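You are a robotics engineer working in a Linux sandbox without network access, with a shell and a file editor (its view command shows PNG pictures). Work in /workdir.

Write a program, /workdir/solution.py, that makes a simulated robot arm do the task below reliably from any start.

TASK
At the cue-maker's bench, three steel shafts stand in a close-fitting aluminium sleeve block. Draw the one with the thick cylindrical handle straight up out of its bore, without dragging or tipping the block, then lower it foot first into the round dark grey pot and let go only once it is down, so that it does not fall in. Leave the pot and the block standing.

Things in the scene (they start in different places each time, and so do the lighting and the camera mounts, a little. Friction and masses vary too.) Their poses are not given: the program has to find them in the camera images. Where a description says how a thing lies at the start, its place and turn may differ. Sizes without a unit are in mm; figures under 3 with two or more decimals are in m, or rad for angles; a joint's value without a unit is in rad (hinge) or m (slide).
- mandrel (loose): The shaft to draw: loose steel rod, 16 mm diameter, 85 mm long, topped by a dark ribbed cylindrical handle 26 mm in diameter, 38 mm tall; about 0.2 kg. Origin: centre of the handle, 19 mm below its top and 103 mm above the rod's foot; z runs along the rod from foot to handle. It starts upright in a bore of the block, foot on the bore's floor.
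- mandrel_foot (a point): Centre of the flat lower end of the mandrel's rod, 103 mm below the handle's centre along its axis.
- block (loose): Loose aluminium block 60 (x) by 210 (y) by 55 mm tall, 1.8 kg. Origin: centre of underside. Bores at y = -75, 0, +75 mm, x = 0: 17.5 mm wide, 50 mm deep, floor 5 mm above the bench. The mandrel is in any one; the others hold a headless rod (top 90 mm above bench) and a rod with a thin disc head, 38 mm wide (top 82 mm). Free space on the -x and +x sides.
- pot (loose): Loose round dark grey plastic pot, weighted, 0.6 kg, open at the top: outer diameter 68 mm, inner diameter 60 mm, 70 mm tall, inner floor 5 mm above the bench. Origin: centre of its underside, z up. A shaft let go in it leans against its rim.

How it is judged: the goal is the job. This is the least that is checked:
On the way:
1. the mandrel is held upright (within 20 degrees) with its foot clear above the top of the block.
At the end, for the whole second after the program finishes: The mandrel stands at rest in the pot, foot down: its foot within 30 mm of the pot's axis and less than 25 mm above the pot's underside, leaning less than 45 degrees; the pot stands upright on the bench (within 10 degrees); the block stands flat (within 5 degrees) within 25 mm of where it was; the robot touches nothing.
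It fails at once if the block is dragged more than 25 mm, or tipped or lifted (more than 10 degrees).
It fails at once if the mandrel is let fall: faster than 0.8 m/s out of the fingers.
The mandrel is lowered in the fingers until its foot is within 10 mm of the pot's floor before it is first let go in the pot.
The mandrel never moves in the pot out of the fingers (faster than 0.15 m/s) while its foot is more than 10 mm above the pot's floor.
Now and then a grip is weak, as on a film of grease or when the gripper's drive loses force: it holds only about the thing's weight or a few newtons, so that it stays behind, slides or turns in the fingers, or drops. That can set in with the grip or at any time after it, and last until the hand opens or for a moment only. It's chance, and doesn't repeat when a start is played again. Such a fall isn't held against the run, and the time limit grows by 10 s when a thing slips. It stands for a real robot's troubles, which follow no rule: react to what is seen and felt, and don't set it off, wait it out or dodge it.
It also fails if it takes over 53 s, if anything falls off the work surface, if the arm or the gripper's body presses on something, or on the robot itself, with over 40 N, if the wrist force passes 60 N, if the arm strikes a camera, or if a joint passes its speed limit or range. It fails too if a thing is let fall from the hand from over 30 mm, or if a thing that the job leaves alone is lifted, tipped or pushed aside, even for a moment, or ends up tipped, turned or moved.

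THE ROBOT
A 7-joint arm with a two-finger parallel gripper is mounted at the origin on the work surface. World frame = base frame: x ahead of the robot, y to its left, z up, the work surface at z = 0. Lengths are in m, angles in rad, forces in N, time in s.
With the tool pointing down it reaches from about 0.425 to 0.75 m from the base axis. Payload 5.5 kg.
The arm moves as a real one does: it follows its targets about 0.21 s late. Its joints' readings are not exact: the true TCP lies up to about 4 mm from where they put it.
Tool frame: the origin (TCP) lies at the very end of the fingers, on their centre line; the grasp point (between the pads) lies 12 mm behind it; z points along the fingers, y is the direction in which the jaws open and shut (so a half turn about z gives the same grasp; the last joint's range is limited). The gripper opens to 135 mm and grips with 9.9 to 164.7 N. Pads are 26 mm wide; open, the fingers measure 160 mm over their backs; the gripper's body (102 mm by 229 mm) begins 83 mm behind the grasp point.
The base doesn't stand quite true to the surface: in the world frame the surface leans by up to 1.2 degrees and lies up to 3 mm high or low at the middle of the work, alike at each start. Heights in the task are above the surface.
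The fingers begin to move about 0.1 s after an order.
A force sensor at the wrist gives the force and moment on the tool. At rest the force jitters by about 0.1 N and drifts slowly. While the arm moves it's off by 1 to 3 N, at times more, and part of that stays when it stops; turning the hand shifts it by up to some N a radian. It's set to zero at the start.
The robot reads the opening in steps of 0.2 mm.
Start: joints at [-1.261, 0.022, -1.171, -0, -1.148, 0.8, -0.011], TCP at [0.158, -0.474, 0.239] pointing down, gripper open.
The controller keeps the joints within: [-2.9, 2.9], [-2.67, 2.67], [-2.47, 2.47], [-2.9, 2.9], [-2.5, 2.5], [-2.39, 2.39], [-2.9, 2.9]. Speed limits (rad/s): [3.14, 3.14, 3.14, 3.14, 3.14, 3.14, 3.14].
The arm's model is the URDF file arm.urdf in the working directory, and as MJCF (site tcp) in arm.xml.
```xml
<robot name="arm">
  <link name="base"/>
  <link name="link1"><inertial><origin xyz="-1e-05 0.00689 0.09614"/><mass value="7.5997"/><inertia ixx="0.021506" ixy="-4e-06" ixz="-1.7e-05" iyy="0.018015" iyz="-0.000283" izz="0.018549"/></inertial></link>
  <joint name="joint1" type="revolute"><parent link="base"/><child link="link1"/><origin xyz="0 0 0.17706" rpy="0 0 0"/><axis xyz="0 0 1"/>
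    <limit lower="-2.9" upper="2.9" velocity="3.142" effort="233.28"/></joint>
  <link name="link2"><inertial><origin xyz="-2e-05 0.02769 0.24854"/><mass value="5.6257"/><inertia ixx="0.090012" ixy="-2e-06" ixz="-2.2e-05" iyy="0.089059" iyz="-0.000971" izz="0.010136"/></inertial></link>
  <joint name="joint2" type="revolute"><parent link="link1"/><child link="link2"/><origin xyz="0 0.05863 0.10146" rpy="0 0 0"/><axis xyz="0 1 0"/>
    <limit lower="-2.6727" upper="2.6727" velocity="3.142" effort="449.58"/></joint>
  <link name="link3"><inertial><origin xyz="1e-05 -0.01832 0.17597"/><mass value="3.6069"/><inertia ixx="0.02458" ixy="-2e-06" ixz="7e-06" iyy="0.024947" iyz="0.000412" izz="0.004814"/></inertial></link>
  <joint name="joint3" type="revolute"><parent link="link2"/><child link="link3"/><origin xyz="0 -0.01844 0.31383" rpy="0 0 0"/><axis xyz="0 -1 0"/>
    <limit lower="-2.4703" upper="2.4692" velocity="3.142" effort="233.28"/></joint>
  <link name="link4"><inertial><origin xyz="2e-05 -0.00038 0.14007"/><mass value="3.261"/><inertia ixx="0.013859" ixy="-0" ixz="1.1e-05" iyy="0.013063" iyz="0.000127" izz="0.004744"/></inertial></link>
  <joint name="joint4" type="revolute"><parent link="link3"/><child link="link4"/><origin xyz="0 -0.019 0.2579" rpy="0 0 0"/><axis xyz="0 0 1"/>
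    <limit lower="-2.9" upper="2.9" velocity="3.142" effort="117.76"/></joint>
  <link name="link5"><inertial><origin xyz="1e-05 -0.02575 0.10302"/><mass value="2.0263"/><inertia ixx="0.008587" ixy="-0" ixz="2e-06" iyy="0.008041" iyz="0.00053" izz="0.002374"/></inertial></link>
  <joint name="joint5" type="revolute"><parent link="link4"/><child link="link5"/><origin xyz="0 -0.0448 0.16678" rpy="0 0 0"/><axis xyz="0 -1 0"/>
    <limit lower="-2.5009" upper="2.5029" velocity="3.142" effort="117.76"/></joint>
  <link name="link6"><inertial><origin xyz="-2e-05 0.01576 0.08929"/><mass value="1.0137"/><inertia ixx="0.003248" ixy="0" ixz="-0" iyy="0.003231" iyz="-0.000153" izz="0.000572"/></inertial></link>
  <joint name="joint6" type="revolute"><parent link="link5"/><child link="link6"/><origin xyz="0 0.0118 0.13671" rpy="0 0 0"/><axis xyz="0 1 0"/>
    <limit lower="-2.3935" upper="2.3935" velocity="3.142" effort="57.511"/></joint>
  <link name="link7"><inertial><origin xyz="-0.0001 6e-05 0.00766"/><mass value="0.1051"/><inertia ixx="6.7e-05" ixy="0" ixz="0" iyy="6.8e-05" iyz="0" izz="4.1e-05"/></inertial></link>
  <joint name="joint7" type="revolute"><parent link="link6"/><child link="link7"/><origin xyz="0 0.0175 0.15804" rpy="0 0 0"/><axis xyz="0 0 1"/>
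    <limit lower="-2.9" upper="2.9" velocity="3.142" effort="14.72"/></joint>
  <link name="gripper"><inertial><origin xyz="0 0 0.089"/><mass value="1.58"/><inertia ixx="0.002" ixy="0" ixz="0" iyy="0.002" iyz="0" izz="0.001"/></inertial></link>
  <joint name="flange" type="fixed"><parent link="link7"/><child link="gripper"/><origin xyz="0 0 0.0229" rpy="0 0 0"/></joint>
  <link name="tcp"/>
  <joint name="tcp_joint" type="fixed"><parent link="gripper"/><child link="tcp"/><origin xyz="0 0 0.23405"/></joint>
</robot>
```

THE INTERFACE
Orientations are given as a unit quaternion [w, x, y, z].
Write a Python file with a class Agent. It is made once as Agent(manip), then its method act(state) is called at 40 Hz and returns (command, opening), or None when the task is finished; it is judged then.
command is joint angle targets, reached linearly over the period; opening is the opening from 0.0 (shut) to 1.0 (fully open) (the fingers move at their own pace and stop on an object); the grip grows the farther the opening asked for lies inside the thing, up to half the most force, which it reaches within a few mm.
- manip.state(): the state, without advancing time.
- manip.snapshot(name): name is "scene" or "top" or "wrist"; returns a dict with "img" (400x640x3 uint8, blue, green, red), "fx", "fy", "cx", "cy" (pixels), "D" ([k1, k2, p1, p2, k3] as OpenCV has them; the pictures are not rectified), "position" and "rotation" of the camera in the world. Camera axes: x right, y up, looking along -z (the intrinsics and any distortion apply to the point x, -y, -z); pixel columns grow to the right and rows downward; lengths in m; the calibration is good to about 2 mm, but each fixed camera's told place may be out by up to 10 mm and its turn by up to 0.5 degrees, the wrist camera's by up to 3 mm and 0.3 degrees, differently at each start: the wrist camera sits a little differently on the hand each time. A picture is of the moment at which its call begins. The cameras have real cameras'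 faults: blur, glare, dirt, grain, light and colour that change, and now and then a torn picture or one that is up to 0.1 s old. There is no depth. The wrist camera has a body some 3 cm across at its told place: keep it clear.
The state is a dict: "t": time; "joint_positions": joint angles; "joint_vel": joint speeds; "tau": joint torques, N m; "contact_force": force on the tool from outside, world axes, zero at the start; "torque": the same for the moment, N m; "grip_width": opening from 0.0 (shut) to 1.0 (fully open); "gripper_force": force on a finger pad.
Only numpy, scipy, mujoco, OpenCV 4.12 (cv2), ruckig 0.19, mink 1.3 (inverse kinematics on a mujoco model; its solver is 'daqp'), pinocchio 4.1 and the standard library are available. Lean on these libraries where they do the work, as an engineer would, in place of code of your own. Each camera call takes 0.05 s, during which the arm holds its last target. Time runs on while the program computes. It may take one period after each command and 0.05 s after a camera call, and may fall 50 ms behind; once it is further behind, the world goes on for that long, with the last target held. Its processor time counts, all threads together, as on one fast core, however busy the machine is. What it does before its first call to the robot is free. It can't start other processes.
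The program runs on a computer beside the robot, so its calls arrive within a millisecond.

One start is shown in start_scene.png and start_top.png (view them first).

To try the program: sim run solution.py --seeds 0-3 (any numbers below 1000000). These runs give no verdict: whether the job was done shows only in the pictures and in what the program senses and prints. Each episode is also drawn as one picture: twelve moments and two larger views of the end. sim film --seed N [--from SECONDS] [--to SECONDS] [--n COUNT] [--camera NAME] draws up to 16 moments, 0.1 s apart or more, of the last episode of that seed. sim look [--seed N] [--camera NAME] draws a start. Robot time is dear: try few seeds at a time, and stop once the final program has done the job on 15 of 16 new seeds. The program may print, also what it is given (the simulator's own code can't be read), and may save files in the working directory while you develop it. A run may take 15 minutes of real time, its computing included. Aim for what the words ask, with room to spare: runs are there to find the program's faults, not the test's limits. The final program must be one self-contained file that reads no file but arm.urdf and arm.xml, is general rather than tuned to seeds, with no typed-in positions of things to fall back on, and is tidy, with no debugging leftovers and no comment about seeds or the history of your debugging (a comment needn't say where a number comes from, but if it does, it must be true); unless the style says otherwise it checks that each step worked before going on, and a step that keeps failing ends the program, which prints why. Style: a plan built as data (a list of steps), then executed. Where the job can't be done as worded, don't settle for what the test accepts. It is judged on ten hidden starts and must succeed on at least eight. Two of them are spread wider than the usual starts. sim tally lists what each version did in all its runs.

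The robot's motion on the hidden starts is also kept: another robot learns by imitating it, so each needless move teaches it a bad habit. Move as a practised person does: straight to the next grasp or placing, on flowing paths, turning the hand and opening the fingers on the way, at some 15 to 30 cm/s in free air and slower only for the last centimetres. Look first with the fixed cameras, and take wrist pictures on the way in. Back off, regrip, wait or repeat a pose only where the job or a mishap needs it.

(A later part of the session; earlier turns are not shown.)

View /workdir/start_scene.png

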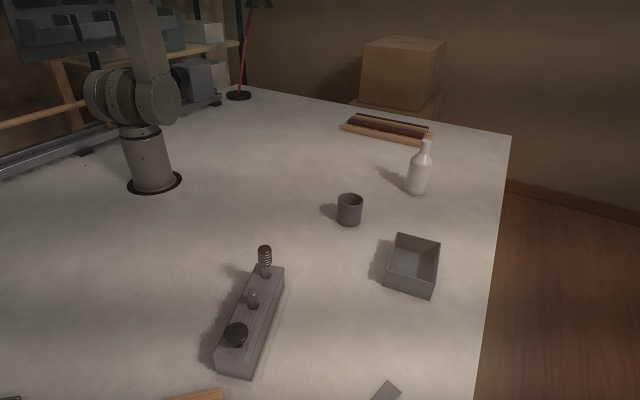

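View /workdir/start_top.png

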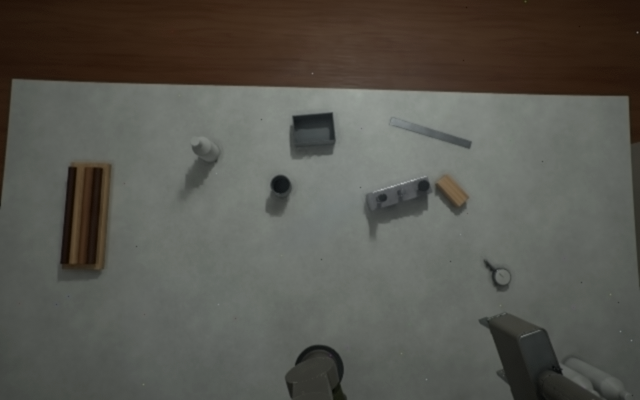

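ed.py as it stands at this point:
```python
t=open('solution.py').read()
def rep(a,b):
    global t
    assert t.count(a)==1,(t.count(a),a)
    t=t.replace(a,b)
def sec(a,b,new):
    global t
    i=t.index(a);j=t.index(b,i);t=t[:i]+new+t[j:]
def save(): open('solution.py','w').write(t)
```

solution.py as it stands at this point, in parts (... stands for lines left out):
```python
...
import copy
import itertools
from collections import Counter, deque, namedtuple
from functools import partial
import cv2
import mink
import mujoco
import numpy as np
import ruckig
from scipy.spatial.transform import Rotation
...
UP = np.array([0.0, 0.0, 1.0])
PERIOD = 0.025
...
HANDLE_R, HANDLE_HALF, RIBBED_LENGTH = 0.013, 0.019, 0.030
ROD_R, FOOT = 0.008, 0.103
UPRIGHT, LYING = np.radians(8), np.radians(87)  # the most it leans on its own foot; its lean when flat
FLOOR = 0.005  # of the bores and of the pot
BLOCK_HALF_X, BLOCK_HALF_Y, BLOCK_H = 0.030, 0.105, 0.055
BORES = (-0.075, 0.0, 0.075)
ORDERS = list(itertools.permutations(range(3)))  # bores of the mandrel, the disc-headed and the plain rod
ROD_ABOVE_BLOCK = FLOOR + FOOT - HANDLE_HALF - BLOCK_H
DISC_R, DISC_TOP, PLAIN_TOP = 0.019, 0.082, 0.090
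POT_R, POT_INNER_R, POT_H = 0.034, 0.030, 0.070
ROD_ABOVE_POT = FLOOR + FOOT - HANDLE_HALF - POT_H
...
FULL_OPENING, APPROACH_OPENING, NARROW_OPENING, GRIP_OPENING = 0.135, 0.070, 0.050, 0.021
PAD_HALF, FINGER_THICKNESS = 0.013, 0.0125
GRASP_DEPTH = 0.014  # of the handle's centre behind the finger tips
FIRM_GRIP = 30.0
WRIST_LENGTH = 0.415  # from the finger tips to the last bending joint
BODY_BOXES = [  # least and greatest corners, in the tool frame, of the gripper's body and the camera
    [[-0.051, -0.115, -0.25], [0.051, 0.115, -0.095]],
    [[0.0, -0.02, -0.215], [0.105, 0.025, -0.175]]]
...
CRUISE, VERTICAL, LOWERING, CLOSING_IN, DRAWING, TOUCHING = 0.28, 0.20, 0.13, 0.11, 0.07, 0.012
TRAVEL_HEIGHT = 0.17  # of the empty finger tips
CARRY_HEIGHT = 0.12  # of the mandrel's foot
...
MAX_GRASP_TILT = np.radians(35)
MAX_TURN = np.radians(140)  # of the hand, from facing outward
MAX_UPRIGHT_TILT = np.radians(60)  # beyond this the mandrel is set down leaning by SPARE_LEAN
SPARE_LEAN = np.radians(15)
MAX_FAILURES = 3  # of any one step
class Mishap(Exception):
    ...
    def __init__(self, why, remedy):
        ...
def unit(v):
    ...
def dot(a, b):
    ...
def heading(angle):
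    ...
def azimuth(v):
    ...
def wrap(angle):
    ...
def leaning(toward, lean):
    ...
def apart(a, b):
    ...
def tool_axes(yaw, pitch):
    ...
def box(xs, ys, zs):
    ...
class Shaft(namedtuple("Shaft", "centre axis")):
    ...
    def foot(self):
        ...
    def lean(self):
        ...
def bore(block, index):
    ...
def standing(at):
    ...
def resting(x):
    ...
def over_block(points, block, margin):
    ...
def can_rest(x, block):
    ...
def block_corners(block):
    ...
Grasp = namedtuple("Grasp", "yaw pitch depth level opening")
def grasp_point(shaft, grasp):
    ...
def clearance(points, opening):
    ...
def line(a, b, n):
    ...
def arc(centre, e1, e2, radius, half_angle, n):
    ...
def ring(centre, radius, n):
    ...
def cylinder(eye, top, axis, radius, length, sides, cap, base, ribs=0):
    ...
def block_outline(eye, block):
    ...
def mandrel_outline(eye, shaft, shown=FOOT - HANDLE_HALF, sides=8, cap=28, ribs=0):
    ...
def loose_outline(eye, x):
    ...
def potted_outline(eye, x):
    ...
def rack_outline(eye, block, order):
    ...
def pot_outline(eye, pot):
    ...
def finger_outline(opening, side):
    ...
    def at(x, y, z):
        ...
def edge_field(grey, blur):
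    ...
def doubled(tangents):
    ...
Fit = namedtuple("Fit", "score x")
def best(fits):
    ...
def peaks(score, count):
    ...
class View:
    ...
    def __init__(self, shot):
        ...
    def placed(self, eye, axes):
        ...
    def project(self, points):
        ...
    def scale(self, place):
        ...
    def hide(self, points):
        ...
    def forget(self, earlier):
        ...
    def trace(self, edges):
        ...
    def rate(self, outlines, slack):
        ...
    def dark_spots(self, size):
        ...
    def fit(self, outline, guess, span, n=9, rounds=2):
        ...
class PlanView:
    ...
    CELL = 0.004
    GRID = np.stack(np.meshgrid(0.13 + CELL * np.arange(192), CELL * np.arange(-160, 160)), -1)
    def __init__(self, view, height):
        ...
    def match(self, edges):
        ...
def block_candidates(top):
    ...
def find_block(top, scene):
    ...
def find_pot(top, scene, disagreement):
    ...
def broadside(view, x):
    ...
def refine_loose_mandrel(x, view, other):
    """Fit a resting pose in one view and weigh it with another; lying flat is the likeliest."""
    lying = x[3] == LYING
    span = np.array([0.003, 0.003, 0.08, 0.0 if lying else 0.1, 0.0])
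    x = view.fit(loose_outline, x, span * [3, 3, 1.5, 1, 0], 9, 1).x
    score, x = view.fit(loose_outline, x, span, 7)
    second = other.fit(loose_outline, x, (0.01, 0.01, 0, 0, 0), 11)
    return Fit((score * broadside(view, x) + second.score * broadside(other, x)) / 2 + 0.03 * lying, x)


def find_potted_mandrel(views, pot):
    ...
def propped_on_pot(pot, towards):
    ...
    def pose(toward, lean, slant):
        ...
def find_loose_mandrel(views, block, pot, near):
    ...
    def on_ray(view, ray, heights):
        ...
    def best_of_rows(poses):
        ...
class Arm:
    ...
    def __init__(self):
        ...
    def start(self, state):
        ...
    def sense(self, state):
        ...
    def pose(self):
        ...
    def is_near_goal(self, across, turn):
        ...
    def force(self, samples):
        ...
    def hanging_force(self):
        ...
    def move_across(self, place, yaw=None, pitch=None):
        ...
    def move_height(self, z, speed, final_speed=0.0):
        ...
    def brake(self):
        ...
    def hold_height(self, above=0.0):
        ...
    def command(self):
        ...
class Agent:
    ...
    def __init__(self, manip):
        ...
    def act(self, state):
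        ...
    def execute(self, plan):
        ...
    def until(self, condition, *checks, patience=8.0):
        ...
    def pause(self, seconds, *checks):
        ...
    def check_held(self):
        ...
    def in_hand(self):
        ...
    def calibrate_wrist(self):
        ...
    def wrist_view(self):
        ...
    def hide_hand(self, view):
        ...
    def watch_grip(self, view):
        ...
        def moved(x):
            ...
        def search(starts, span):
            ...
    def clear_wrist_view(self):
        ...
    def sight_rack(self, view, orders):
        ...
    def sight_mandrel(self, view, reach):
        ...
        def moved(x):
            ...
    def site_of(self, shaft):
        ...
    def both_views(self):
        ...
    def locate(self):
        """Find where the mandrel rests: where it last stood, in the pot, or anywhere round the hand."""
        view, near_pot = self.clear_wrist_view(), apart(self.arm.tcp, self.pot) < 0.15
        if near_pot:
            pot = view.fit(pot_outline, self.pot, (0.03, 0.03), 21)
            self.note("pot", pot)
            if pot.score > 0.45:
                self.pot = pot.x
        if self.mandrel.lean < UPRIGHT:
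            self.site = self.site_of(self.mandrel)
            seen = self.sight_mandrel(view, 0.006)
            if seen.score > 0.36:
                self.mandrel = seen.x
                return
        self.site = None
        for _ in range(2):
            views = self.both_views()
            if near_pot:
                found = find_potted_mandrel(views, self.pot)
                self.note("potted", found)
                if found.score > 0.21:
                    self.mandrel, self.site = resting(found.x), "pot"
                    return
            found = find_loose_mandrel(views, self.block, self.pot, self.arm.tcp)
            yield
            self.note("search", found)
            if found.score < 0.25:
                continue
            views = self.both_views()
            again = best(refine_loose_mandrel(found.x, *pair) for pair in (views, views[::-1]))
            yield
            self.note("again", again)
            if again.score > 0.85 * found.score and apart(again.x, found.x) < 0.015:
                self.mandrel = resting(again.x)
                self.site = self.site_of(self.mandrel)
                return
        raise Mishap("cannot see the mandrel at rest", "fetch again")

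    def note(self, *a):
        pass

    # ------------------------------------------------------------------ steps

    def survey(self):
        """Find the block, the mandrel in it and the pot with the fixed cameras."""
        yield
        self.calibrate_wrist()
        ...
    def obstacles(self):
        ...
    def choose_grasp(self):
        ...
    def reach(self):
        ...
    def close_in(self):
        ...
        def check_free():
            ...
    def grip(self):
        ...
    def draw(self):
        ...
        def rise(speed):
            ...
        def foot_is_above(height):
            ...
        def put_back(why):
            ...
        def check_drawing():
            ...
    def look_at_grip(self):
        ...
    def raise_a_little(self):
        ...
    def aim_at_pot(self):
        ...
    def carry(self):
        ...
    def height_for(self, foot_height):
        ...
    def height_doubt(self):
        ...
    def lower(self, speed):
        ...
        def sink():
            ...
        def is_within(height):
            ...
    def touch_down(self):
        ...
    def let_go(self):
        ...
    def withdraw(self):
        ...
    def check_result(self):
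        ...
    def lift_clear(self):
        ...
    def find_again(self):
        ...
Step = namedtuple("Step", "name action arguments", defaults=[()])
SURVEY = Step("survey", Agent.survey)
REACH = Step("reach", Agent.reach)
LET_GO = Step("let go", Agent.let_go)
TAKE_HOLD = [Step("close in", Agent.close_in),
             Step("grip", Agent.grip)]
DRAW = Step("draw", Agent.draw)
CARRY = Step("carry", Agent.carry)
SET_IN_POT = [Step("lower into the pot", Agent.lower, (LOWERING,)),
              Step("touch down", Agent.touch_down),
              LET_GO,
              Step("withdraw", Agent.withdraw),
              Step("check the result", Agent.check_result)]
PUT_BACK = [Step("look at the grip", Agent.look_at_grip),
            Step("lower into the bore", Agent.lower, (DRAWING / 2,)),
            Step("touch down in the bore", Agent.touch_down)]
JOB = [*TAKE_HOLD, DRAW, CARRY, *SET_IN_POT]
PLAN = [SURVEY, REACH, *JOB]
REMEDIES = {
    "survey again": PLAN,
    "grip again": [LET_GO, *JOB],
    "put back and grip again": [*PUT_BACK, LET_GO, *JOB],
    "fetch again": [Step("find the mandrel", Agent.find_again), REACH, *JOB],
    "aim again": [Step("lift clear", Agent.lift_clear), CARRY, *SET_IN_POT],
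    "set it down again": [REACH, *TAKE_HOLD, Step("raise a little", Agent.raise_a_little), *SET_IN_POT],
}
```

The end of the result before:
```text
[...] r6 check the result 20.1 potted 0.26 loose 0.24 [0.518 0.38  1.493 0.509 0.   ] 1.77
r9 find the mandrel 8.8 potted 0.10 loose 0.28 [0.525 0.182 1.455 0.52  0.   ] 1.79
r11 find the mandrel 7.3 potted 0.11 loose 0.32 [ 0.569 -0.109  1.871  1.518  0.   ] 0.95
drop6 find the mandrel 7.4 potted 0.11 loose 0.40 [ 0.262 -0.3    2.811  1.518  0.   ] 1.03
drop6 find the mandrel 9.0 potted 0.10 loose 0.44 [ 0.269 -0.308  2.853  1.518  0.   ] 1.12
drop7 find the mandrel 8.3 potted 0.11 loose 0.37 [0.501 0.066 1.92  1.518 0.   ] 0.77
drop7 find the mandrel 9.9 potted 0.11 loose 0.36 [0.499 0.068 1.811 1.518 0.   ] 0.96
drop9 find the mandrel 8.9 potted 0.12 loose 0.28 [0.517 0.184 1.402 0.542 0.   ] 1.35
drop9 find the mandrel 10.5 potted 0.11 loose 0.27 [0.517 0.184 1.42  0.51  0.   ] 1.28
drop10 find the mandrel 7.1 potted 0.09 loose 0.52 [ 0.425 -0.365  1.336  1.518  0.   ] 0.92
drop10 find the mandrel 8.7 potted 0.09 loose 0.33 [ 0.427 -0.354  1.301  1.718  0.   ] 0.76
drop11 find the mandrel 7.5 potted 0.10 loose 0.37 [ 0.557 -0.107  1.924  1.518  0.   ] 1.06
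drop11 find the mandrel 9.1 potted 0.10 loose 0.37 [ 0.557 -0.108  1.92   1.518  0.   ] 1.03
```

```bash
cd /workdir; python3 - <<'E'
from ed import *
rep('''    return Fit((score * broadside(view, x) + second.score * broadside(other, x)) / 2 + 0.03 * lying, x)
''','''    fit = Fit((score * broadside(view, x) + second.score * broadside(other, x)) / 2 + 0.03 * lying, x)
    if not lying and abs(x[3] - LYING) < 0.3:
        return best([fit, refine_loose_mandrel(np.array([*x[:3], LYING, x[4]]), view, other)])
    return fit
''')
rep('if found.score < 0.25:','if found.score < 0.22:')
save()
E
cp solution.py noted.py; python3 - <<'E'
import re
t=open('noted.py').read()
t=t.replace('    def note(self, *a):\n        pass\n\n','');t=re.sub(r'(?m)^ *self\.note\(.*\n','',t);open('solution.py','w').write(t)
E
awk 'length>110{print FILENAME": "FNR": "length}' solution.py; sed -n '1,75p;455,2000p' solution.py | head -c 29000
```

```bash
cd /workdir; sed -n '/    def survey/,$p' solution.py | tail -n +95
```

```text
solution.py: 345: 112
solution.py: 601: 111
solution.py: 720: 112
solution.py: 847: 111
solution.py: 921: 111
solution.py: 967: 116
"""Draw the handled mandrel out of the sleeve block and stand it in the pot.

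Things are found by fitting their known outlines to the edges in the pictures: first in the two
fixed cameras, then in the wrist camera on the way in. The job is the list of steps PLAN at the end
of the file. A step that sees or feels something wrong raises a Mishap, which names the list of
steps in REMEDIES to go on with.
"""
import copy
import itertools
from collections import Counter, deque, namedtuple
from functools import partial

import cv2
import mink
import mujoco
import numpy as np
import ruckig
from scipy.spatial.transform import Rotation

cv2.setNumThreads(1)

UP = np.array([0.0, 0.0, 1.0])
PERIOD = 0.025

# The things (m).
HANDLE_R, HANDLE_HALF, RIBBED_LENGTH = 0.013, 0.019, 0.030
ROD_R, FOOT = 0.008, 0.103
UPRIGHT, LYING = np.radians(8), np.radians(87)  # the most it leans on its own foot; its lean when flat
FLOOR = 0.005  # of the bores and of the pot
BLOCK_HALF_X, BLOCK_HALF_Y, BLOCK_H = 0.030, 0.105, 0.055
BORES = (-0.075, 0.0, 0.075)
ORDERS = list(itertools.permutations(range(3)))  # bores of the mandrel, the disc-headed and the plain rod
ROD_ABOVE_BLOCK = FLOOR + FOOT - HANDLE_HALF - BLOCK_H
DISC_R, DISC_TOP, PLAIN_TOP = 0.019, 0.082, 0.090
POT_R, POT_INNER_R, POT_H = 0.034, 0.030, 0.070
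ROD_ABOVE_POT = FLOOR + FOOT - HANDLE_HALF - POT_H

# The hand (m, N).
FULL_OPENING, APPROACH_OPENING, NARROW_OPENING, GRIP_OPENING = 0.135, 0.070, 0.050, 0.021
PAD_HALF, FINGER_THICKNESS = 0.013, 0.0125
GRASP_DEPTH = 0.014  # of the handle's centre behind the finger tips
FIRM_GRIP = 30.0
WRIST_LENGTH = 0.415  # from the finger tips to the last bending joint
BODY_BOXES = [  # least and greatest corners, in the tool frame, of the gripper's body and the camera
    [[-0.051, -0.115, -0.25], [0.051, 0.115, -0.095]],
    [[0.0, -0.02, -0.215], [0.105, 0.025, -0.175]]]

# The motion (m/s, m).
CRUISE, VERTICAL, LOWERING, CLOSING_IN, DRAWING, TOUCHING = 0.28, 0.20, 0.13, 0.11, 0.07, 0.012
TRAVEL_HEIGHT = 0.17  # of the empty finger tips
CARRY_HEIGHT = 0.12  # of the mandrel's foot

# Picking up a fallen mandrel (rad).
MAX_GRASP_TILT = np.radians(35)
MAX_TURN = np.radians(140)  # of the hand, from facing outward
MAX_UPRIGHT_TILT = np.radians(60)  # beyond this the mandrel is set down leaning by SPARE_LEAN
SPARE_LEAN = np.radians(15)

MAX_FAILURES = 3  # of any one step


class Mishap(Exception):
    """A step did not work; `remedy` is a key of REMEDIES."""

    def __init__(self, why, remedy):
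        super().__init__(why)
        self.remedy = remedy


# ---------------------------------------------------------------------------------- geometry

def unit(v):
    return v / np.linalg.norm(v, axis=-1, keepdims=True)


    second = other.fit(loose_outline, x, (0.01, 0.01, 0, 0, 0), 11)
    fit = Fit((score * broadside(view, x) + second.score * broadside(other, x)) / 2 + 0.03 * lying, x)
    if not lying and abs(x[3] - LYING) < 0.3:
        return best([fit, refine_loose_mandrel(np.array([*x[:3], LYING, x[4]]), view, other)])
    return fit


def find_potted_mandrel(views, pot):
    """The mandrel's resting pose if it is in the pot, upright or leaning on the rim."""
    play, poses = POT_INNER_R - ROD_R, []
    for toward, offset in itertools.product(np.radians(np.arange(0, 360, 12)), np.linspace(-play, play, 6)):
        foot = np.array([*pot, 0]) + offset * heading(toward)
        for lean in (0.0, np.arctan2(play - offset, POT_H - FLOOR)):
            poses.append([*(foot + FOOT * leaning(toward, lean))[:2], toward, lean, FLOOR])
    poses = np.array(poses)
    scores = sum(view.rate(potted_outline(view.eye, poses), 0.005 * view.scale(pot)) * broadside(view, poses)
                 for view in views) / len(views)
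    x = views[0].fit(potted_outline, poses[scores.argmax()], (0.005, 0.005, 0, 0, 0)).x
    return Fit(scores.max(), x)


def propped_on_pot(pot, towards):
    """Resting poses with the foot on the bench and the shaft leaning on the pot from outside."""
    def pose(toward, lean, slant):
        on_rim = np.array([*pot, POT_H]) - (POT_R + ROD_R / np.cos(lean)) * heading(toward + slant)
        return [*(on_rim + (FOOT - POT_H / np.cos(lean)) * leaning(toward, lean))[:2], toward, lean, 0.0]
    return np.array([[pose(toward, lean, slant) for toward in towards for slant in (-0.3, 0, 0.3)]
                     for lean in np.radians([14, 22, 30, 38])])


def find_loose_mandrel(views, block, pot, near):
    """The mandrel's resting pose from two views, the sharper first.

    Its handle is taken to be a dark spot not far from `near`, or else to lie over the dark pot's rim.
    """
    def on_ray(view, ray, heights):
        return view.eye[:2] + np.multiply.outer((heights - view.eye[2]) / ray[2], ray[:2])

    def best_of_rows(poses):
        possible = can_rest(poses, block)
        trials, scores = poses[possible], np.full(possible.shape, -1.0)
        if len(trials):
            scores[possible] = sum(v.rate(loose_outline(v.eye, trials), 0.009 * v.scale(near))
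                                   * broadside(v, trials) for v in views)
        return [Fit(row.max(), xs[row.argmax()].copy()) for row, xs in zip(scores, poses)]

    towards = np.radians(np.arange(0, 360, 10))
    ways = ([(lean, 0.0) for lean in (LYING, *np.radians([5, 15, 25, 36, 48, 60, 108, 120]))]
            + [(lean, BLOCK_H) for lean in (LYING, *np.radians([5, 55, 70, 105]))])
    poses = np.array([[(0, 0, toward, *way) for toward in towards] for way in ways])
    heights = resting(poses).centre[..., 2]
    at_pot, fits = best_of_rows(propped_on_pot(pot, towards)), []
    for view, other in (views, views[::-1]):
        rays = [ray for ray in view.dark_spots(HANDLE_R * view.scale(near))
                if ray[2] < 0 and apart(on_ray(view, ray, HANDLE_R), near) < 0.45]
        rough = list(at_pot)
        for ray in rays[:10]:
            poses[..., :2] = on_ray(view, ray, heights)
            rough += best_of_rows(poses)
        rough.sort(key=lambda fit: -fit.score)
        flat = [fit.x for fit in rough if fit.x[3] == LYING]
        propped = [fit.x for fit in rough if fit.x[3] != LYING]
        fits += [refine_loose_mandrel(x, view, other) for x in flat[:4] + propped[:6]]
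        if best(fits).score > 0.32:
            break
    return best(fits)


# ---------------------------------------------------------------------------------- motion

class Arm:
    """Steers the tool's (x, y, z, yaw, pitch) smoothly toward a goal that may change at any time.

    The height runs on its own clock, so that rising and sinking blend with moves across.
    """

    def __init__(self):
        self.model = mujoco.MjModel.from_xml_path("arm.xml")
        self.measured = mink.Configuration(self.model)
        self.commanded = mink.Configuration(self.model)
        self.tool_task = mink.FrameTask("tcp", "site", position_cost=1.0, orientation_cost=0.5)
        self.posture_task = mink.PostureTask(self.model, np.array([0, 2, 1, 1, 1, 1, 0]) * 1e-3)
        speeds = {self.model.joint(i).name: 1.0 for i in range(self.model.njnt)}
        self.limits = [mink.ConfigurationLimit(self.model, min_distance_from_limits=0.04),
                       mink.VelocityLimit(self.model, speeds)]
        self.generator = ruckig.Ruckig(5, PERIOD)
        self.path, self.next = ruckig.InputParameter(5), ruckig.OutputParameter(5)
        together, alone = ruckig.Synchronization.Phase, ruckig.Synchronization.No
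        self.path.per_dof_synchronization = [together, together, alone, together, together]
        self.path.max_acceleration = [0.7, 0.7, 0.8, 3.0, 2.0]
        self.path.max_jerk = [5.0, 5.0, 6.0, 20.0, 15.0]
        self.top_speed = np.array([CRUISE, CRUISE, VERTICAL, 0.85, 0.55])
        self.opening = FULL_OPENING
        self.forces = deque(maxlen=20)

    def start(self, state):
        self.sense(state)
        self.commanded.update(state["joint_positions"])
        self.posture_task.set_target(state["joint_positions"])
        self.goal = np.array([*self.tcp, azimuth(-self.axes[:, 0]), 0.0])
        self.path.current_position = self.goal

    def sense(self, state):
        self.time = state["t"]
        self.measured.update(state["joint_positions"])
        tool = self.measured.data.site("tcp")
        self.tcp, self.axes = tool.xpos.copy(), tool.xmat.reshape(3, 3).copy()
        self.width = state["grip_width"] * FULL_OPENING
        self.grip_force = state["gripper_force"]
        self.forces.append(np.array(state["contact_force"]))

    @property
    def pose(self):
        """Where the command is now; the arm itself is a little behind."""
        return np.array(self.path.current_position)

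    def is_near_goal(self, across, turn):
        pose = self.pose
        return apart(pose, self.goal) < across and np.abs(pose[3:] - self.goal[3:]).max() < turn

    def force(self, samples):
        return np.mean(list(self.forces)[-samples:], 0)

    def hanging_force(self):
        """The upward force as it was until a moment ago."""
        return np.median([force[2] for force in list(self.forces)[:-5]])

    def move_across(self, place, yaw=None, pitch=None):
        way = np.abs(place[:2] - self.pose[:2]) + 1e-6
        self.top_speed[:2] = CRUISE * way.max() / np.linalg.norm(way)
        self.goal[:2] = place[:2]
        if yaw is not None:
            self.goal[3:] = yaw, pitch

    def move_height(self, z, speed, final_speed=0.0):
        self.goal[2], self.top_speed[2] = z, speed
        self.path.target_velocity = [0.0, 0.0, final_speed, 0.0, 0.0]

    def brake(self):
        """Come to rest smoothly, a little further on."""
        self.goal = self.pose + 0.25 * np.array(self.path.current_velocity)
        self.move_height(self.goal[2], VERTICAL)

    def hold_height(self, above=0.0):
        """Stop rising or sinking at once, where the arm really is or a little above."""
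        z = self.tcp[2] + above
        for name, value in (("current_position", z), ("current_velocity", 0.0), ("current_acceleration", 0.0)):
            values = getattr(self.path, name)
            values[2] = value
            setattr(self.path, name, values)
        self.move_height(z, TOUCHING)

    def command(self):
        self.path.target_position, self.path.max_velocity = self.goal, self.top_speed
        try:
            self.generator.update(self.path, self.next)
            self.next.pass_to_input(self.path)
        except ruckig.RuckigError:  # rounding residues can defeat it: clear them and go on next period
            self.path.current_position = np.where(np.abs(self.pose - self.goal) < 1e-6, self.goal, self.pose)
            self.path.current_velocity = np.round(self.path.current_velocity, 6)
            self.path.current_acceleration = np.zeros(5)
        pose = self.pose
        self.tool_task.set_target(mink.SE3.from_rotation_and_translation(
            mink.SO3.from_matrix(tool_axes(*pose[3:])), pose[:3]))
        for _ in range(2):
            speed = mink.solve_ik(self.commanded, [self.tool_task, self.posture_task], PERIOD, "daqp",
                                  damping=1e-7, limits=self.limits)
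            self.commanded.integrate_inplace(speed, PERIOD)
        return self.commanded.q, self.opening / FULL_OPENING


# ---------------------------------------------------------------------------------- the job

class Agent:
    """Each step is a generator, which yields once a control period."""

    def __init__(self, manip):
        self.manip = manip
        self.arm = Arm()
        self.arm.start(manip.state())
        self.block = self.order = self.pot = None
        self.pot_from_block = None  # as the top camera has it, whose error largely cancels
        self.first_scene = self.scene_places = None  # the survey's scene view, and the block and pot in it
        self.mandrel = None  # where it was last seen out of the hand
        self.site = "bore"  # how it rests there: "bore", "pot", "loose" or, if lost, None
        self.grasp = None
        self.unloaded = None  # the wrist force just before grasping
        self.held = None  # its pose in the tool frame
        self.mount = self.mount_error = None  # the wrist camera's pose, and the error in its told place
        self.program = self.execute(PLAN)

    def act(self, state):
        self.arm.sense(state)
        try:
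            next(self.program)
        except StopIteration:
            return None
        return self.arm.command()

    def execute(self, plan):
        steps, failures = deque(plan), Counter()
        while steps:
            step = steps.popleft()
            try:
                yield from step.action(self, *step.arguments)
            except Mishap as mishap:
                failures[step.name] += 1
                print(f"{self.arm.time:.1f} s, '{step.name}': {mishap}")
                if failures[step.name] >= MAX_FAILURES:
                    print(f"Giving up: '{step.name}' keeps failing.")
                    self.arm.brake()
                    yield from self.pause(0.6)
                    return
                steps = deque(REMEDIES[mishap.remedy])
        print("Done: the mandrel stands in the pot.")

    # ------------------------------------------------------------------ waiting and feeling

    def until(self, condition, *checks, patience=8.0):
        deadline = self.arm.time + patience
        while not condition():
            for check in checks:
                check()
            if self.arm.time > deadline:
                raise Mishap("the arm does not get where it is sent",
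                             "fetch again" if self.held is None else "aim again")
            yield

    def pause(self, seconds, *checks):
        end = self.arm.time + seconds - 1e-6
        yield from self.until(lambda: self.arm.time >= end, *checks)

    def check_held(self):
        arm = self.arm
        if arm.width < 2 * HANDLE_R - 0.0025:
            if arm.goal[2] < arm.tcp[2] - 0.005:
                arm.hold_height(0.008)  # or the shut fingers would come down on the handle
            self.held = None
            raise Mishap("the mandrel is out of the fingers", "fetch again")

    def in_hand(self):
        """The held mandrel's pose in the world."""
        return Shaft(self.arm.tcp + self.arm.axes @ self.held.centre, self.arm.axes @ self.held.axis)

    # ------------------------------------------------------------------ looking

    def calibrate_wrist(self):
        """Find the wrist camera's true place on the hand from where it sees the fingers."""
        arm, view = self.arm, View(self.manip.snapshot("wrist"))
        view = view.placed(arm.axes.T @ (view.eye - arm.tcp), arm.axes.T @ view.axes)
        fingers = np.vstack([finger_outline(arm.width, side) for side in (-1, 1)])
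        fit = view.fit(lambda _, shift: fingers - [*shift, 0, 0, 0], np.zeros(3), np.full(3, 0.005), 9, 3)
        self.mount_error = fit.x if fit.score > 0.35 else np.zeros(3)
        self.mount = view.eye + self.mount_error, view.axes

    def wrist_view(self):
        view = View(self.manip.snapshot("wrist"))
        view.eye += self.arm.axes @ self.mount_error
        return view

    def hide_hand(self, view):
        """Blank the hand, and the mandrel if it is held, out of a wrist view."""
        view = view.placed(*self.mount)
        inner = self.arm.width / 2
        for side in (-1, 1):
            view.hide(box((-PAD_HALF, PAD_HALF), (side * inner, side * (inner + FINGER_THICKNESS)), (0, -0.09)))
        view.hide(box((-0.051, 0.021), (-0.2, 0.2), (-0.095, -0.16)))
        if self.held is not None:
            view.hide(mandrel_outline(view.eye, self.held)[:, :3])

    def watch_grip(self, view):
        """Follow the mandrel if it has slid or turned in the fingers; returns how far it slid."""
        view, (centre, axis), down = view.placed(*self.mount), self.held, -self.arm.axes[2] * [1, 0, 1]

        def moved(x):
            return Shaft(centre + x[0] * down, Rotation.from_euler("y", x[1]).apply(axis))

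        def search(starts, span):
            return best(view.fit(lambda eye, x: mandrel_outline(eye, moved(x), sides=2), start, span, 11)
                        for start in starts)
        same = search([(0, 0)], (0.003, 0.06))
        other = search([(slide, 0) for slide in (0.009, 0.019, 0.029)], (0.006, 0.08))
        if max(same.score, other.score) < 0.35:
            widest = 0.3 + abs(axis[0])
            other = search(itertools.product((0, 0.012), np.arange(-widest, widest + 0.1, 0.2)), (0.006, 0.1))
        if other.score < max(0.38, same.score + 0.06):
            return 0.0
        self.held = moved(other.x)
        return other.x[0]

    def clear_wrist_view(self):
        view = self.wrist_view()
        self.hide_hand(view)
        return view

    def sight_rack(self, view, orders):
        """Correct the block's pose from a wrist view, and with it the mandrel's and the pot's."""
        block = view.fit(block_outline if len(orders) > 1 else partial(rack_outline, order=orders[0]),
                         self.block, (0.024, 0.024, 0.05), 15, 1).x
        fits = {order: view.fit(partial(rack_outline, order=order), block, (0.004, 0.004, 0.03), 7)
                for order in orders}
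        order = max(fits, key=lambda order: fits[order].score)
        if fits[order].score > 0.22:
            self.block, self.order = fits[order].x, order
            self.mandrel = standing(bore(self.block, order[0]))
            self.pot = self.block[:2] + self.pot_from_block

    def sight_mandrel(self, view, reach):
        """Fit the mandrel in a wrist view, within `reach` of where it is thought to be."""
        centre, axis = self.mandrel
        if self.site == "loose":
            outline = partial(mandrel_outline, cap=10, ribs=7)
        else:
            outline = partial(mandrel_outline, shown=ROD_ABOVE_BLOCK)

        def moved(x):
            return Shaft(centre + [x[0], x[1], 0], Rotation.from_rotvec(x[2] * UP).apply(axis))
        span = reach, reach, 0.12 if self.mandrel.lean > UPRIGHT else 0.0
        fit = view.fit(lambda eye, x: outline(eye, moved(x)), np.zeros(3), span, 13, 3)
        return Fit(fit.score, moved(fit.x))

    def site_of(self, shaft):
        if np.linalg.norm(shaft.centre - standing(bore(self.block, self.order[0])).centre) < 0.012:
            return "bore"
        if shaft.lean < np.radians(45) and apart(shaft.foot, self.pot) < POT_R:
            return "pot"
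        return "loose"

    def both_views(self):
        """A wrist view, and a scene view of what has changed, brought into line with it about the hand."""
        wrist, scene = self.clear_wrist_view(), View(self.manip.snapshot("scene"))
        scene.forget(self.first_scene)
        known = np.array([self.block[:2], self.pot])
        weights = 1 / (np.linalg.norm(known - self.arm.tcp[:2], axis=1) + 0.02)
        scene.eye[:2] += np.average(known - self.scene_places, 0, weights)
        return wrist, scene

    def locate(self):
        """Find where the mandrel rests: where it last stood, in the pot, or anywhere round the hand."""
        view, near_pot = self.clear_wrist_view(), apart(self.arm.tcp, self.pot) < 0.15
        if near_pot:
            pot = view.fit(pot_outline, self.pot, (0.03, 0.03), 21)
            if pot.score > 0.45:
                self.pot = pot.x
        if self.mandrel.lean < UPRIGHT:
            self.site = self.site_of(self.mandrel)
            seen = self.sight_mandrel(view, 0.006)
            if seen.score > 0.36:
                self.mandrel = seen.x
                return
        self.site = None
        for _ in range(2):
            views = self.both_views()
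            if near_pot:
                found = find_potted_mandrel(views, self.pot)
                if found.score > 0.21:
                    self.mandrel, self.site = resting(found.x), "pot"
                    return
            found = find_loose_mandrel(views, self.block, self.pot, self.arm.tcp)
            yield
            if found.score < 0.22:
                continue
            views = self.both_views()
            again = best(refine_loose_mandrel(found.x, *pair) for pair in (views, views[::-1]))
            yield
            if again.score > 0.85 * found.score and apart(again.x, found.x) < 0.015:
                self.mandrel = resting(again.x)
                self.site = self.site_of(self.mandrel)
                return
        raise Mishap("cannot see the mandrel at rest", "fetch again")

    # ------------------------------------------------------------------ steps

    def survey(self):
        """Find the block, the mandrel in it and the pot with the fixed cameras."""
        yield
        self.calibrate_wrist()
        top, scene = (View(self.manip.snapshot(name)) for name in ("top", "scene"))
        block = find_block(top, scene)
        in_top, in_scene, self.order = block.x
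        pot = find_pot(top, scene, (in_scene - in_top)[:2])
        if block.score < 0.22 or pot.score < 0.33:
            raise Mishap("cannot make out the block and the pot", "survey again")
        self.block, self.pot = (in_top + in_scene) / 2, np.mean(pot.x, 0)
        self.pot_from_block = pot.x[0] - in_top[:2]
        self.first_scene, self.scene_places = scene, np.array([in_scene[:2], pot.x[1]])
        self.mandrel = standing(bore(self.block, self.order[0]))

    def obstacles(self):
        """Points on the block, the shafts left in it and the pot."""
        corners = block_corners(self.block)
        disc, plain = (bore(self.block, i) for i in self.order[1:])
        tops = np.vstack([line(corners[i - 1] + BLOCK_H * UP, corners[i] + BLOCK_H * UP, 20) for i in range(4)]
                         + [ring(disc + DISC_TOP * UP, DISC_R, 12), ring(plain + PLAIN_TOP * UP, ROD_R, 6),
                            ring(np.array([*self.pot, POT_H]), POT_R, 24)])[:, :3]
        return np.vstack([tops * [1, 1, share] for share in (1, 0.75, 0.5, 0.25)])

    def choose_grasp(self):
        """From straight above; but a fallen mandrel from its handle's side, so far as there is room,
        which leaves less for the hand to tilt when it stands the mandrel up."""
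        centre, axis = self.mandrel
        outward, lean = azimuth(centre), self.mandrel.lean
        if lean < UPRIGHT:
            return Grasp(outward, 0.0, GRASP_DEPTH, 0.0, APPROACH_OPENING)
        level = BLOCK_H if centre[2] > BLOCK_H and over_block(centre, self.block, 0.03) else 0.0
        obstacles, options = self.obstacles(), []
        tilts = [0.0] if self.site == "pot" else np.linspace(0, min(lean, MAX_GRASP_TILT), 6)
        for sense, tilt, depth, opening in itertools.product(
                (1, -1), tilts, (GRASP_DEPTH, 0.005), (APPROACH_OPENING, NARROW_OPENING)):
            turn = wrap(azimuth(sense * axis) - outward)
            grasp = Grasp(outward + turn, sense * tilt, depth, level, opening)
            tips, axes = grasp_point(self.mandrel, grasp), tool_axes(grasp.yaw, grasp.pitch)
            wrist = np.linalg.norm((tips - WRIST_LENGTH * axes[:, 2])[:2])
            room = clearance((obstacles - tips) @ axes, opening)
            cost = (200 * max(0.008 - room, 0) + 20 * max(0.36 - wrist, wrist - 0.72, 0)
                    + 10 * (abs(turn) > MAX_TURN) + 0.1 * abs(turn)
                    + (lean - tilt) * (1.0 if sense > 0 else 1.4) - 10 * depth - 5 * opening)
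            if room > -0.003:
                options.append((cost, grasp))
        if not options:
            raise Mishap("there is no room for the fingers round the handle", "fetch again")
        return min(options)[1]

    def reach(self):
        """Bring the hand over the mandrel, turning it and setting the fingers on the way."""
        arm = self.arm
        self.grasp = self.choose_grasp()
        target = grasp_point(self.mandrel, self.grasp)
        arm.opening = self.grasp.opening
        travel_time = apart(arm.pose, target) / CRUISE + 0.3
        height = max(TRAVEL_HEIGHT, self.mandrel.centre[2] + HANDLE_HALF + 0.03)
        arm.move_height(height, min(abs(arm.pose[2] - height) / travel_time + 0.005, VERTICAL))
        arm.move_across(target, self.grasp.yaw, self.grasp.pitch)
        yield from self.until(lambda: arm.is_near_goal(0.05, 0.15))

    def close_in(self):
        """Sink round the handle, correcting the aim with wrist pictures."""
        arm = self.arm
        gate = self.mandrel.centre[2] + HANDLE_HALF + 0.02
        arm.move_height(min(max(gate, PLAIN_TOP + 0.01), arm.pose[2]), CLOSING_IN)
        yield from self.until(lambda: apart(arm.tcp, arm.goal) < 0.04)
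        self.unloaded = arm.force(4)

        def check_free():
            if np.linalg.norm(arm.force(2) - self.unloaded) > 9.0:
                arm.hold_height()
                raise Mishap("the fingers have met something", "fetch again")
        sightings, misses = [], 0
        while len(sightings) < 2 or arm.pose[2] > grasp_point(self.mandrel, self.grasp)[2] + 0.008:
            view = self.clear_wrist_view()
            if self.site == "bore" and not sightings:
                self.sight_rack(view, ORDERS if misses >= 2 else [self.order])
            seen = self.sight_mandrel(view, 0.006 if self.site == "bore" else 0.014)
            if seen.score > 0.28:
                sightings.append(seen.x)
                centre, axis = np.median(sightings[-3:], 0)
                self.mandrel = Shaft(centre, unit(axis))
            else:
                misses += 1
            target = grasp_point(self.mandrel, self.grasp)
            arm.move_across(target)
            if len(sightings) < 2 and misses > 6 or misses > 30:
                raise Mishap("the wrist camera does not find the mandrel", "fetch again")
            if sightings and apart(arm.pose, target) < 0.014:
                arm.move_height(target[2], CLOSING_IN if self.site == "bore" else DRAWING)
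            yield from self.pause(0.2, check_free)
        yield from self.until(lambda: np.linalg.norm(arm.tcp - arm.goal[:3]) < 0.006, check_free, patience=2.0)

    def grip(self):
        """Close the fingers, slowly for the last millimetres."""
        arm = self.arm
        while arm.opening > GRIP_OPENING:
            pace = 0.16 if arm.opening > 2 * HANDLE_R + 0.008 else 0.04
            arm.opening = max(arm.opening - pace * PERIOD, GRIP_OPENING)
            yield
        deadline = arm.time + 0.5
        yield from self.until(lambda: arm.grip_force > FIRM_GRIP or arm.time > deadline)
        if abs(arm.width - 2 * HANDLE_R) > 0.003:
            raise Mishap(f"the fingers closed to {arm.width * 1000:.0f} mm, not on the handle", "fetch again")
        if arm.grip_force < FIRM_GRIP:
            raise Mishap(f"the grip has only {arm.grip_force:.0f} N", "grip again")
        centre = arm.axes.T @ (self.mandrel.centre - arm.tcp)
        self.held = Shaft(centre * [1, 0, 1], unit(arm.axes.T @ self.mandrel.axis * [1, 0, 1]))

    def draw(self):
        """Lift straight up until the foot is free, watching for binding and slipping."""
        arm = self.arm
        start = arm.tcp[2]
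        recent_grip = deque([arm.grip_force], maxlen=12)

        def rise(speed):
            arm.move_height(CARRY_HEIGHT + np.linalg.norm(self.held.foot), speed)

        def foot_is_above(height):
            return self.in_hand().foot[2] > height or arm.tcp[2] > arm.goal[2] - 0.01

        def put_back(why):
            arm.hold_height(0.12 * DRAWING)  # where the arm coasts to
            raise Mishap(why, "put back and grip again")

        def check_drawing():
            self.check_held()
            recent_grip.append(arm.grip_force)
            load = arm.force(3) - self.unloaded
            if arm.pose[2] - start > BLOCK_H - FLOOR - 0.005:
                rise(VERTICAL)
            elif max(np.hypot(load[0], load[1]), -load[2]) > 9.0:
                put_back("the mandrel binds in its bore")
            elif max(recent_grip) < FIRM_GRIP:
                put_back("the grip has lost its force")
        if self.site != "bore":
            rise(VERTICAL)
            yield from self.until(lambda: arm.tcp[2] > arm.goal[2] - 0.07 and foot_is_above(POT_H), self.check_held)
            return
        rise(DRAWING)
        yield from self.until(lambda: arm.tcp[2] > start + 0.014, check_drawing)
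        if self.watch_grip(self.wrist_view()) > 0.006:
            put_back("the mandrel slides in the fingers")
        yield from self.until(lambda: foot_is_above(BLOCK_H - 0.015), check_drawing)
        self.watch_grip(self.wrist_view())
        yield from self.until(lambda: foot_is_above(BLOCK_H + 0.003), check_drawing)
        rise(VERTICAL)

    def look_at_grip(self):
        """Let the arm stop, and see how far the mandrel has slid."""
        yield from self.pause(0.25, self.check_held)
        self.watch_grip(self.wrist_view())
        if self.in_hand().foot[2] < FLOOR + 0.005:
            raise Mishap("the mandrel has stayed down in its bore", "grip again")

    def raise_a_little(self):
        "
```

```text

    def grip(self):
        """Close the fingers, slowly for the last millimetres."""
        arm = self.arm
        while arm.opening > GRIP_OPENING:
            pace = 0.16 if arm.opening > 2 * HANDLE_R + 0.008 else 0.04
            arm.opening = max(arm.opening - pace * PERIOD, GRIP_OPENING)
            yield
        deadline = arm.time + 0.5
        yield from self.until(lambda: arm.grip_force > FIRM_GRIP or arm.time > deadline)
        if abs(arm.width - 2 * HANDLE_R) > 0.003:
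            raise Mishap(f"the fingers closed to {arm.width * 1000:.0f} mm, not on the handle", "fetch again")
        if arm.grip_force < FIRM_GRIP:
            raise Mishap(f"the grip has only {arm.grip_force:.0f} N", "grip again")
        centre = arm.axes.T @ (self.mandrel.centre - arm.tcp)
        self.held = Shaft(centre * [1, 0, 1], unit(arm.axes.T @ self.mandrel.axis * [1, 0, 1]))

    def draw(self):
        """Lift straight up until the foot is free, watching for binding and slipping."""
        arm = self.arm
        start = arm.tcp[2]
        recent_grip = deque([arm.grip_force], maxlen=12)

        def rise(speed):
            arm.move_height(CARRY_HEIGHT + np.linalg.norm(self.held.foot), speed)

        def foot_is_above(height):
            return self.in_hand().foot[2] > height or arm.tcp[2] > arm.goal[2] - 0.01

        def put_back(why):
            arm.hold_height(0.12 * DRAWING)  # where the arm coasts to
            raise Mishap(why, "put back and grip again")

        def check_drawing():
            self.check_held()
            recent_grip.append(arm.grip_force)
            load = arm.force(3) - self.unloaded
            if arm.pose[2] - start > BLOCK_H - FLOOR - 0.005:
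                rise(VERTICAL)
            elif max(np.hypot(load[0], load[1]), -load[2]) > 9.0:
                put_back("the mandrel binds in its bore")
            elif max(recent_grip) < FIRM_GRIP:
                put_back("the grip has lost its force")
        if self.site != "bore":
            rise(VERTICAL)
            yield from self.until(lambda: arm.tcp[2] > arm.goal[2] - 0.07 and foot_is_above(POT_H), self.check_held)
            return
        rise(DRAWING)
        yield from self.until(lambda: arm.tcp[2] > start + 0.014, check_drawing)
        if self.watch_grip(self.wrist_view()) > 0.006:
            put_back("the mandrel slides in the fingers")
        yield from self.until(lambda: foot_is_above(BLOCK_H - 0.015), check_drawing)
        self.watch_grip(self.wrist_view())
        yield from self.until(lambda: foot_is_above(BLOCK_H + 0.003), check_drawing)
        rise(VERTICAL)

    def look_at_grip(self):
        """Let the arm stop, and see how far the mandrel has slid."""
        yield from self.pause(0.25, self.check_held)
        self.watch_grip(self.wrist_view())
        if self.in_hand().foot[2] < FLOOR + 0.005:
            raise Mishap("the mandrel has stayed down in its bore", "grip again")

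    def raise_a_little(self):
        """Take the weight of a mandrel that has dropped into the pot, so as to set it down properly."""
        arm = self.arm
        arm.move_height(arm.pose[2] + 0.015, DRAWING)
        yield from self.until(lambda: arm.tcp[2] > arm.goal[2] - 0.003, self.check_held)

    def aim_at_pot(self):
        """Head for the pose that holds the mandrel upright over the pot.

        If that needs a tilt, the hand's body goes to the free side, between the base and the block.
        """
        outward = azimuth(self.pot)
        pitch = np.arctan2(self.held.axis[0], -self.held.axis[2])
        if abs(pitch) > MAX_UPRIGHT_TILT:
            pitch -= np.sign(pitch) * SPARE_LEAN
        yaw = outward
        if abs(pitch) > np.radians(20):
            side = np.sign(wrap(azimuth(self.block) - outward))
            for swing in np.radians(np.arange(135, 79, -5)):
                body = outward + side * swing
                if np.linalg.norm(self.pot + WRIST_LENGTH * leaning(body, abs(pitch))[:2]) > 0.46:
                    break
            yaw = body if pitch > 0 else body - side * np.pi
        in_pot = self.held.foot + (POT_H - FLOOR) / 2 * self.held.axis
        self.arm.move_across(self.pot - (tool_axes(yaw, pitch) @ in_pot)[:2], yaw, pitch)

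    def carry(self):
        """Take the mandrel over the pot, checking the pot's place and the grip on the way in."""
        arm = self.arm
        self.aim_at_pot()
        yield from self.until(lambda: arm.is_near_goal(0.09, 0.25), self.check_held)
        expected, sightings = self.pot, []
        for _ in range(8):
            view = self.wrist_view()
            self.watch_grip(view)
            self.hide_hand(view)
            fit = view.fit(pot_outline, expected, (0.018, 0.018), 15)
            if fit.score > 0.33:
                sightings.append(fit)
                self.pot = best(sightings).x
            self.aim_at_pot()
            if sightings and arm.is_near_goal(0.09, 0.25):
                arm.move_height(self.height_for(POT_H + 0.015), CLOSING_IN)
            if len(sightings) >= 2 and arm.is_near_goal(0.05, 0.15):
                break
            yield from self.pause(0.175, self.check_held)
        if not sightings:
            raise Mishap("the wrist camera does not find the pot", "aim again")
        yield from self.until(lambda: arm.is_near_goal(0.005, 0.03), self.check_held)

    def height_for(self, foot_height):
        """The tool's height that puts the held mandrel's foot at this height."""
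        return foot_height - (tool_axes(*self.arm.goal[3:]) @ self.held.foot)[2]

    def height_doubt(self):
        """How far out the foot's height may be: more if the mandrel was picked up from a fall."""
        return 0.009 if self.site == "bore" else 0.016

    def lower(self, speed):
        """Sink until the foot is just above the floor of the pot or bore, with a last look at the grip."""
        arm = self.arm

        def sink():
            height = self.height_for(FLOOR + self.height_doubt())
            arm.move_height(min(height, arm.pose[2] - 0.001), speed, -TOUCHING)

        def is_within(height):
            return arm.pose[2] < arm.goal[2] + height or arm.force(1)[2] - arm.hanging_force() > 8.0
        sink()
        yield from self.until(lambda: is_within(0.035), self.check_held)
        if not is_within(0.01) and self.watch_grip(self.wrist_view()):
            sink()
        yield from self.until(lambda: is_within(0.0005), self.check_held)

    def touch_down(self):
        """Creep down until the foot is felt to bear."""
        arm = self.arm
        lowest = self.height_for(FLOOR - self.height_doubt() - 0.007)
        while True:
            self.check_held()
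            arm.move_height(lowest, TOUCHING)
            hanging = arm.hanging_force()
            if arm.force(1)[2] - hanging > 3.0:
                arm.hold_height()
                yield from self.pause(0.125, self.check_held)
                if arm.force(3)[2] - hanging > 1.5:
                    break
            elif arm.pose[2] < lowest + 0.0005:
                yield from self.pause(0.3, self.check_held)
                if arm.force(6)[2] - self.unloaded[2] < -1.0:
                    raise Mishap("the mandrel still hangs in the fingers", "aim again")
                break  # it bears, but slides up in a grip too weak to press it down
            yield
        if self.in_hand().foot[2] > FLOOR + self.height_doubt():
            self.watch_grip(self.wrist_view())
        if self.in_hand().foot[2] > FLOOR + self.height_doubt() + 0.004:
            raise Mishap("the mandrel has met something above the floor", "aim again")

    def let_go(self):
        """Open the fingers clear of the handle."""
        arm = self.arm
        if self.held is not None:
            self.mandrel, self.held = self.in_hand(), None
        arm.opening = NARROW_OPENING
        yield from self.until(lambda: arm.width > NARROW_OPENING - 0.012, patience=2.0)

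    def withdraw(self):
        """Rise straight up, clear of the handle."""
        arm = self.arm
        arm.move_height(TRAVEL_HEIGHT, VERTICAL)
        yield from self.until(lambda: arm.tcp[2] > TRAVEL_HEIGHT - 0.004)

    def check_result(self):
        """See that the mandrel has come to rest in the pot."""
        yield from self.locate()
        if self.site != "pot":
            raise Mishap("the mandrel is not in the pot", "fetch again")

    def lift_clear(self):
        """Back up to carrying height with the mandrel."""
        arm = self.arm
        arm.move_height(self.height_for(CARRY_HEIGHT), VERTICAL)
        yield from self.until(lambda: arm.tcp[2] > arm.goal[2] - 0.02, self.check_held)

    def find_again(self):
        """Stop, open the hand and look for the mandrel, from higher up if it was not to be seen."""
        arm = self.arm
        self.held = None
        arm.brake()
        arm.opening = max(arm.opening, NARROW_OPENING)
        yield from self.until(lambda: arm.width > NARROW_OPENING - 0.012)
        arm.move_height(max(arm.goal[2], TRAVEL_HEIGHT) + (0.08 if self.site is None else 0), VERTICAL)
        yield from self.until(lambda: np.linalg.norm(arm.tcp - arm.goal[:3]) < 0.005)
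        yield from self.locate()
        if self.site == "pot":
            raise Mishap("the mandrel has dropped into the pot", "set it down again")


# ---------------------------------------------------------------------------------- the plan

Step = namedtuple("Step", "name action arguments", defaults=[()])

SURVEY = Step("survey", Agent.survey)
REACH = Step("reach", Agent.reach)
LET_GO = Step("let go", Agent.let_go)
TAKE_HOLD = [Step("close in", Agent.close_in),
             Step("grip", Agent.grip)]
DRAW = Step("draw", Agent.draw)
CARRY = Step("carry", Agent.carry)
SET_IN_POT = [Step("lower into the pot", Agent.lower, (LOWERING,)),
              Step("touch down", Agent.touch_down),
              LET_GO,
              Step("withdraw", Agent.withdraw),
              Step("check the result", Agent.check_result)]
PUT_BACK = [Step("look at the grip", Agent.look_at_grip),
            Step("lower into the bore", Agent.lower, (DRAWING / 2,)),
            Step("touch down in the bore", Agent.touch_down)]
JOB = [*TAKE_HOLD, DRAW, CARRY, *SET_IN_POT]

PLAN = [SURVEY, REACH, *JOB]

REMEDIES = {
    "survey again": PLAN,
    "grip again": [LET_GO, *JOB],
    "put back and grip again": [*PUT_BACK, LET_GO, *JOB],
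    "fetch again": [Step("find the mandrel", Agent.find_again), REACH, *JOB],
    "aim again": [Step("lift clear", Agent.lift_clear), CARRY, *SET_IN_POT],
    "set it down again": [REACH, *TAKE_HOLD, Step("raise a little", Agent.raise_a_little), *SET_IN_POT],
}
```

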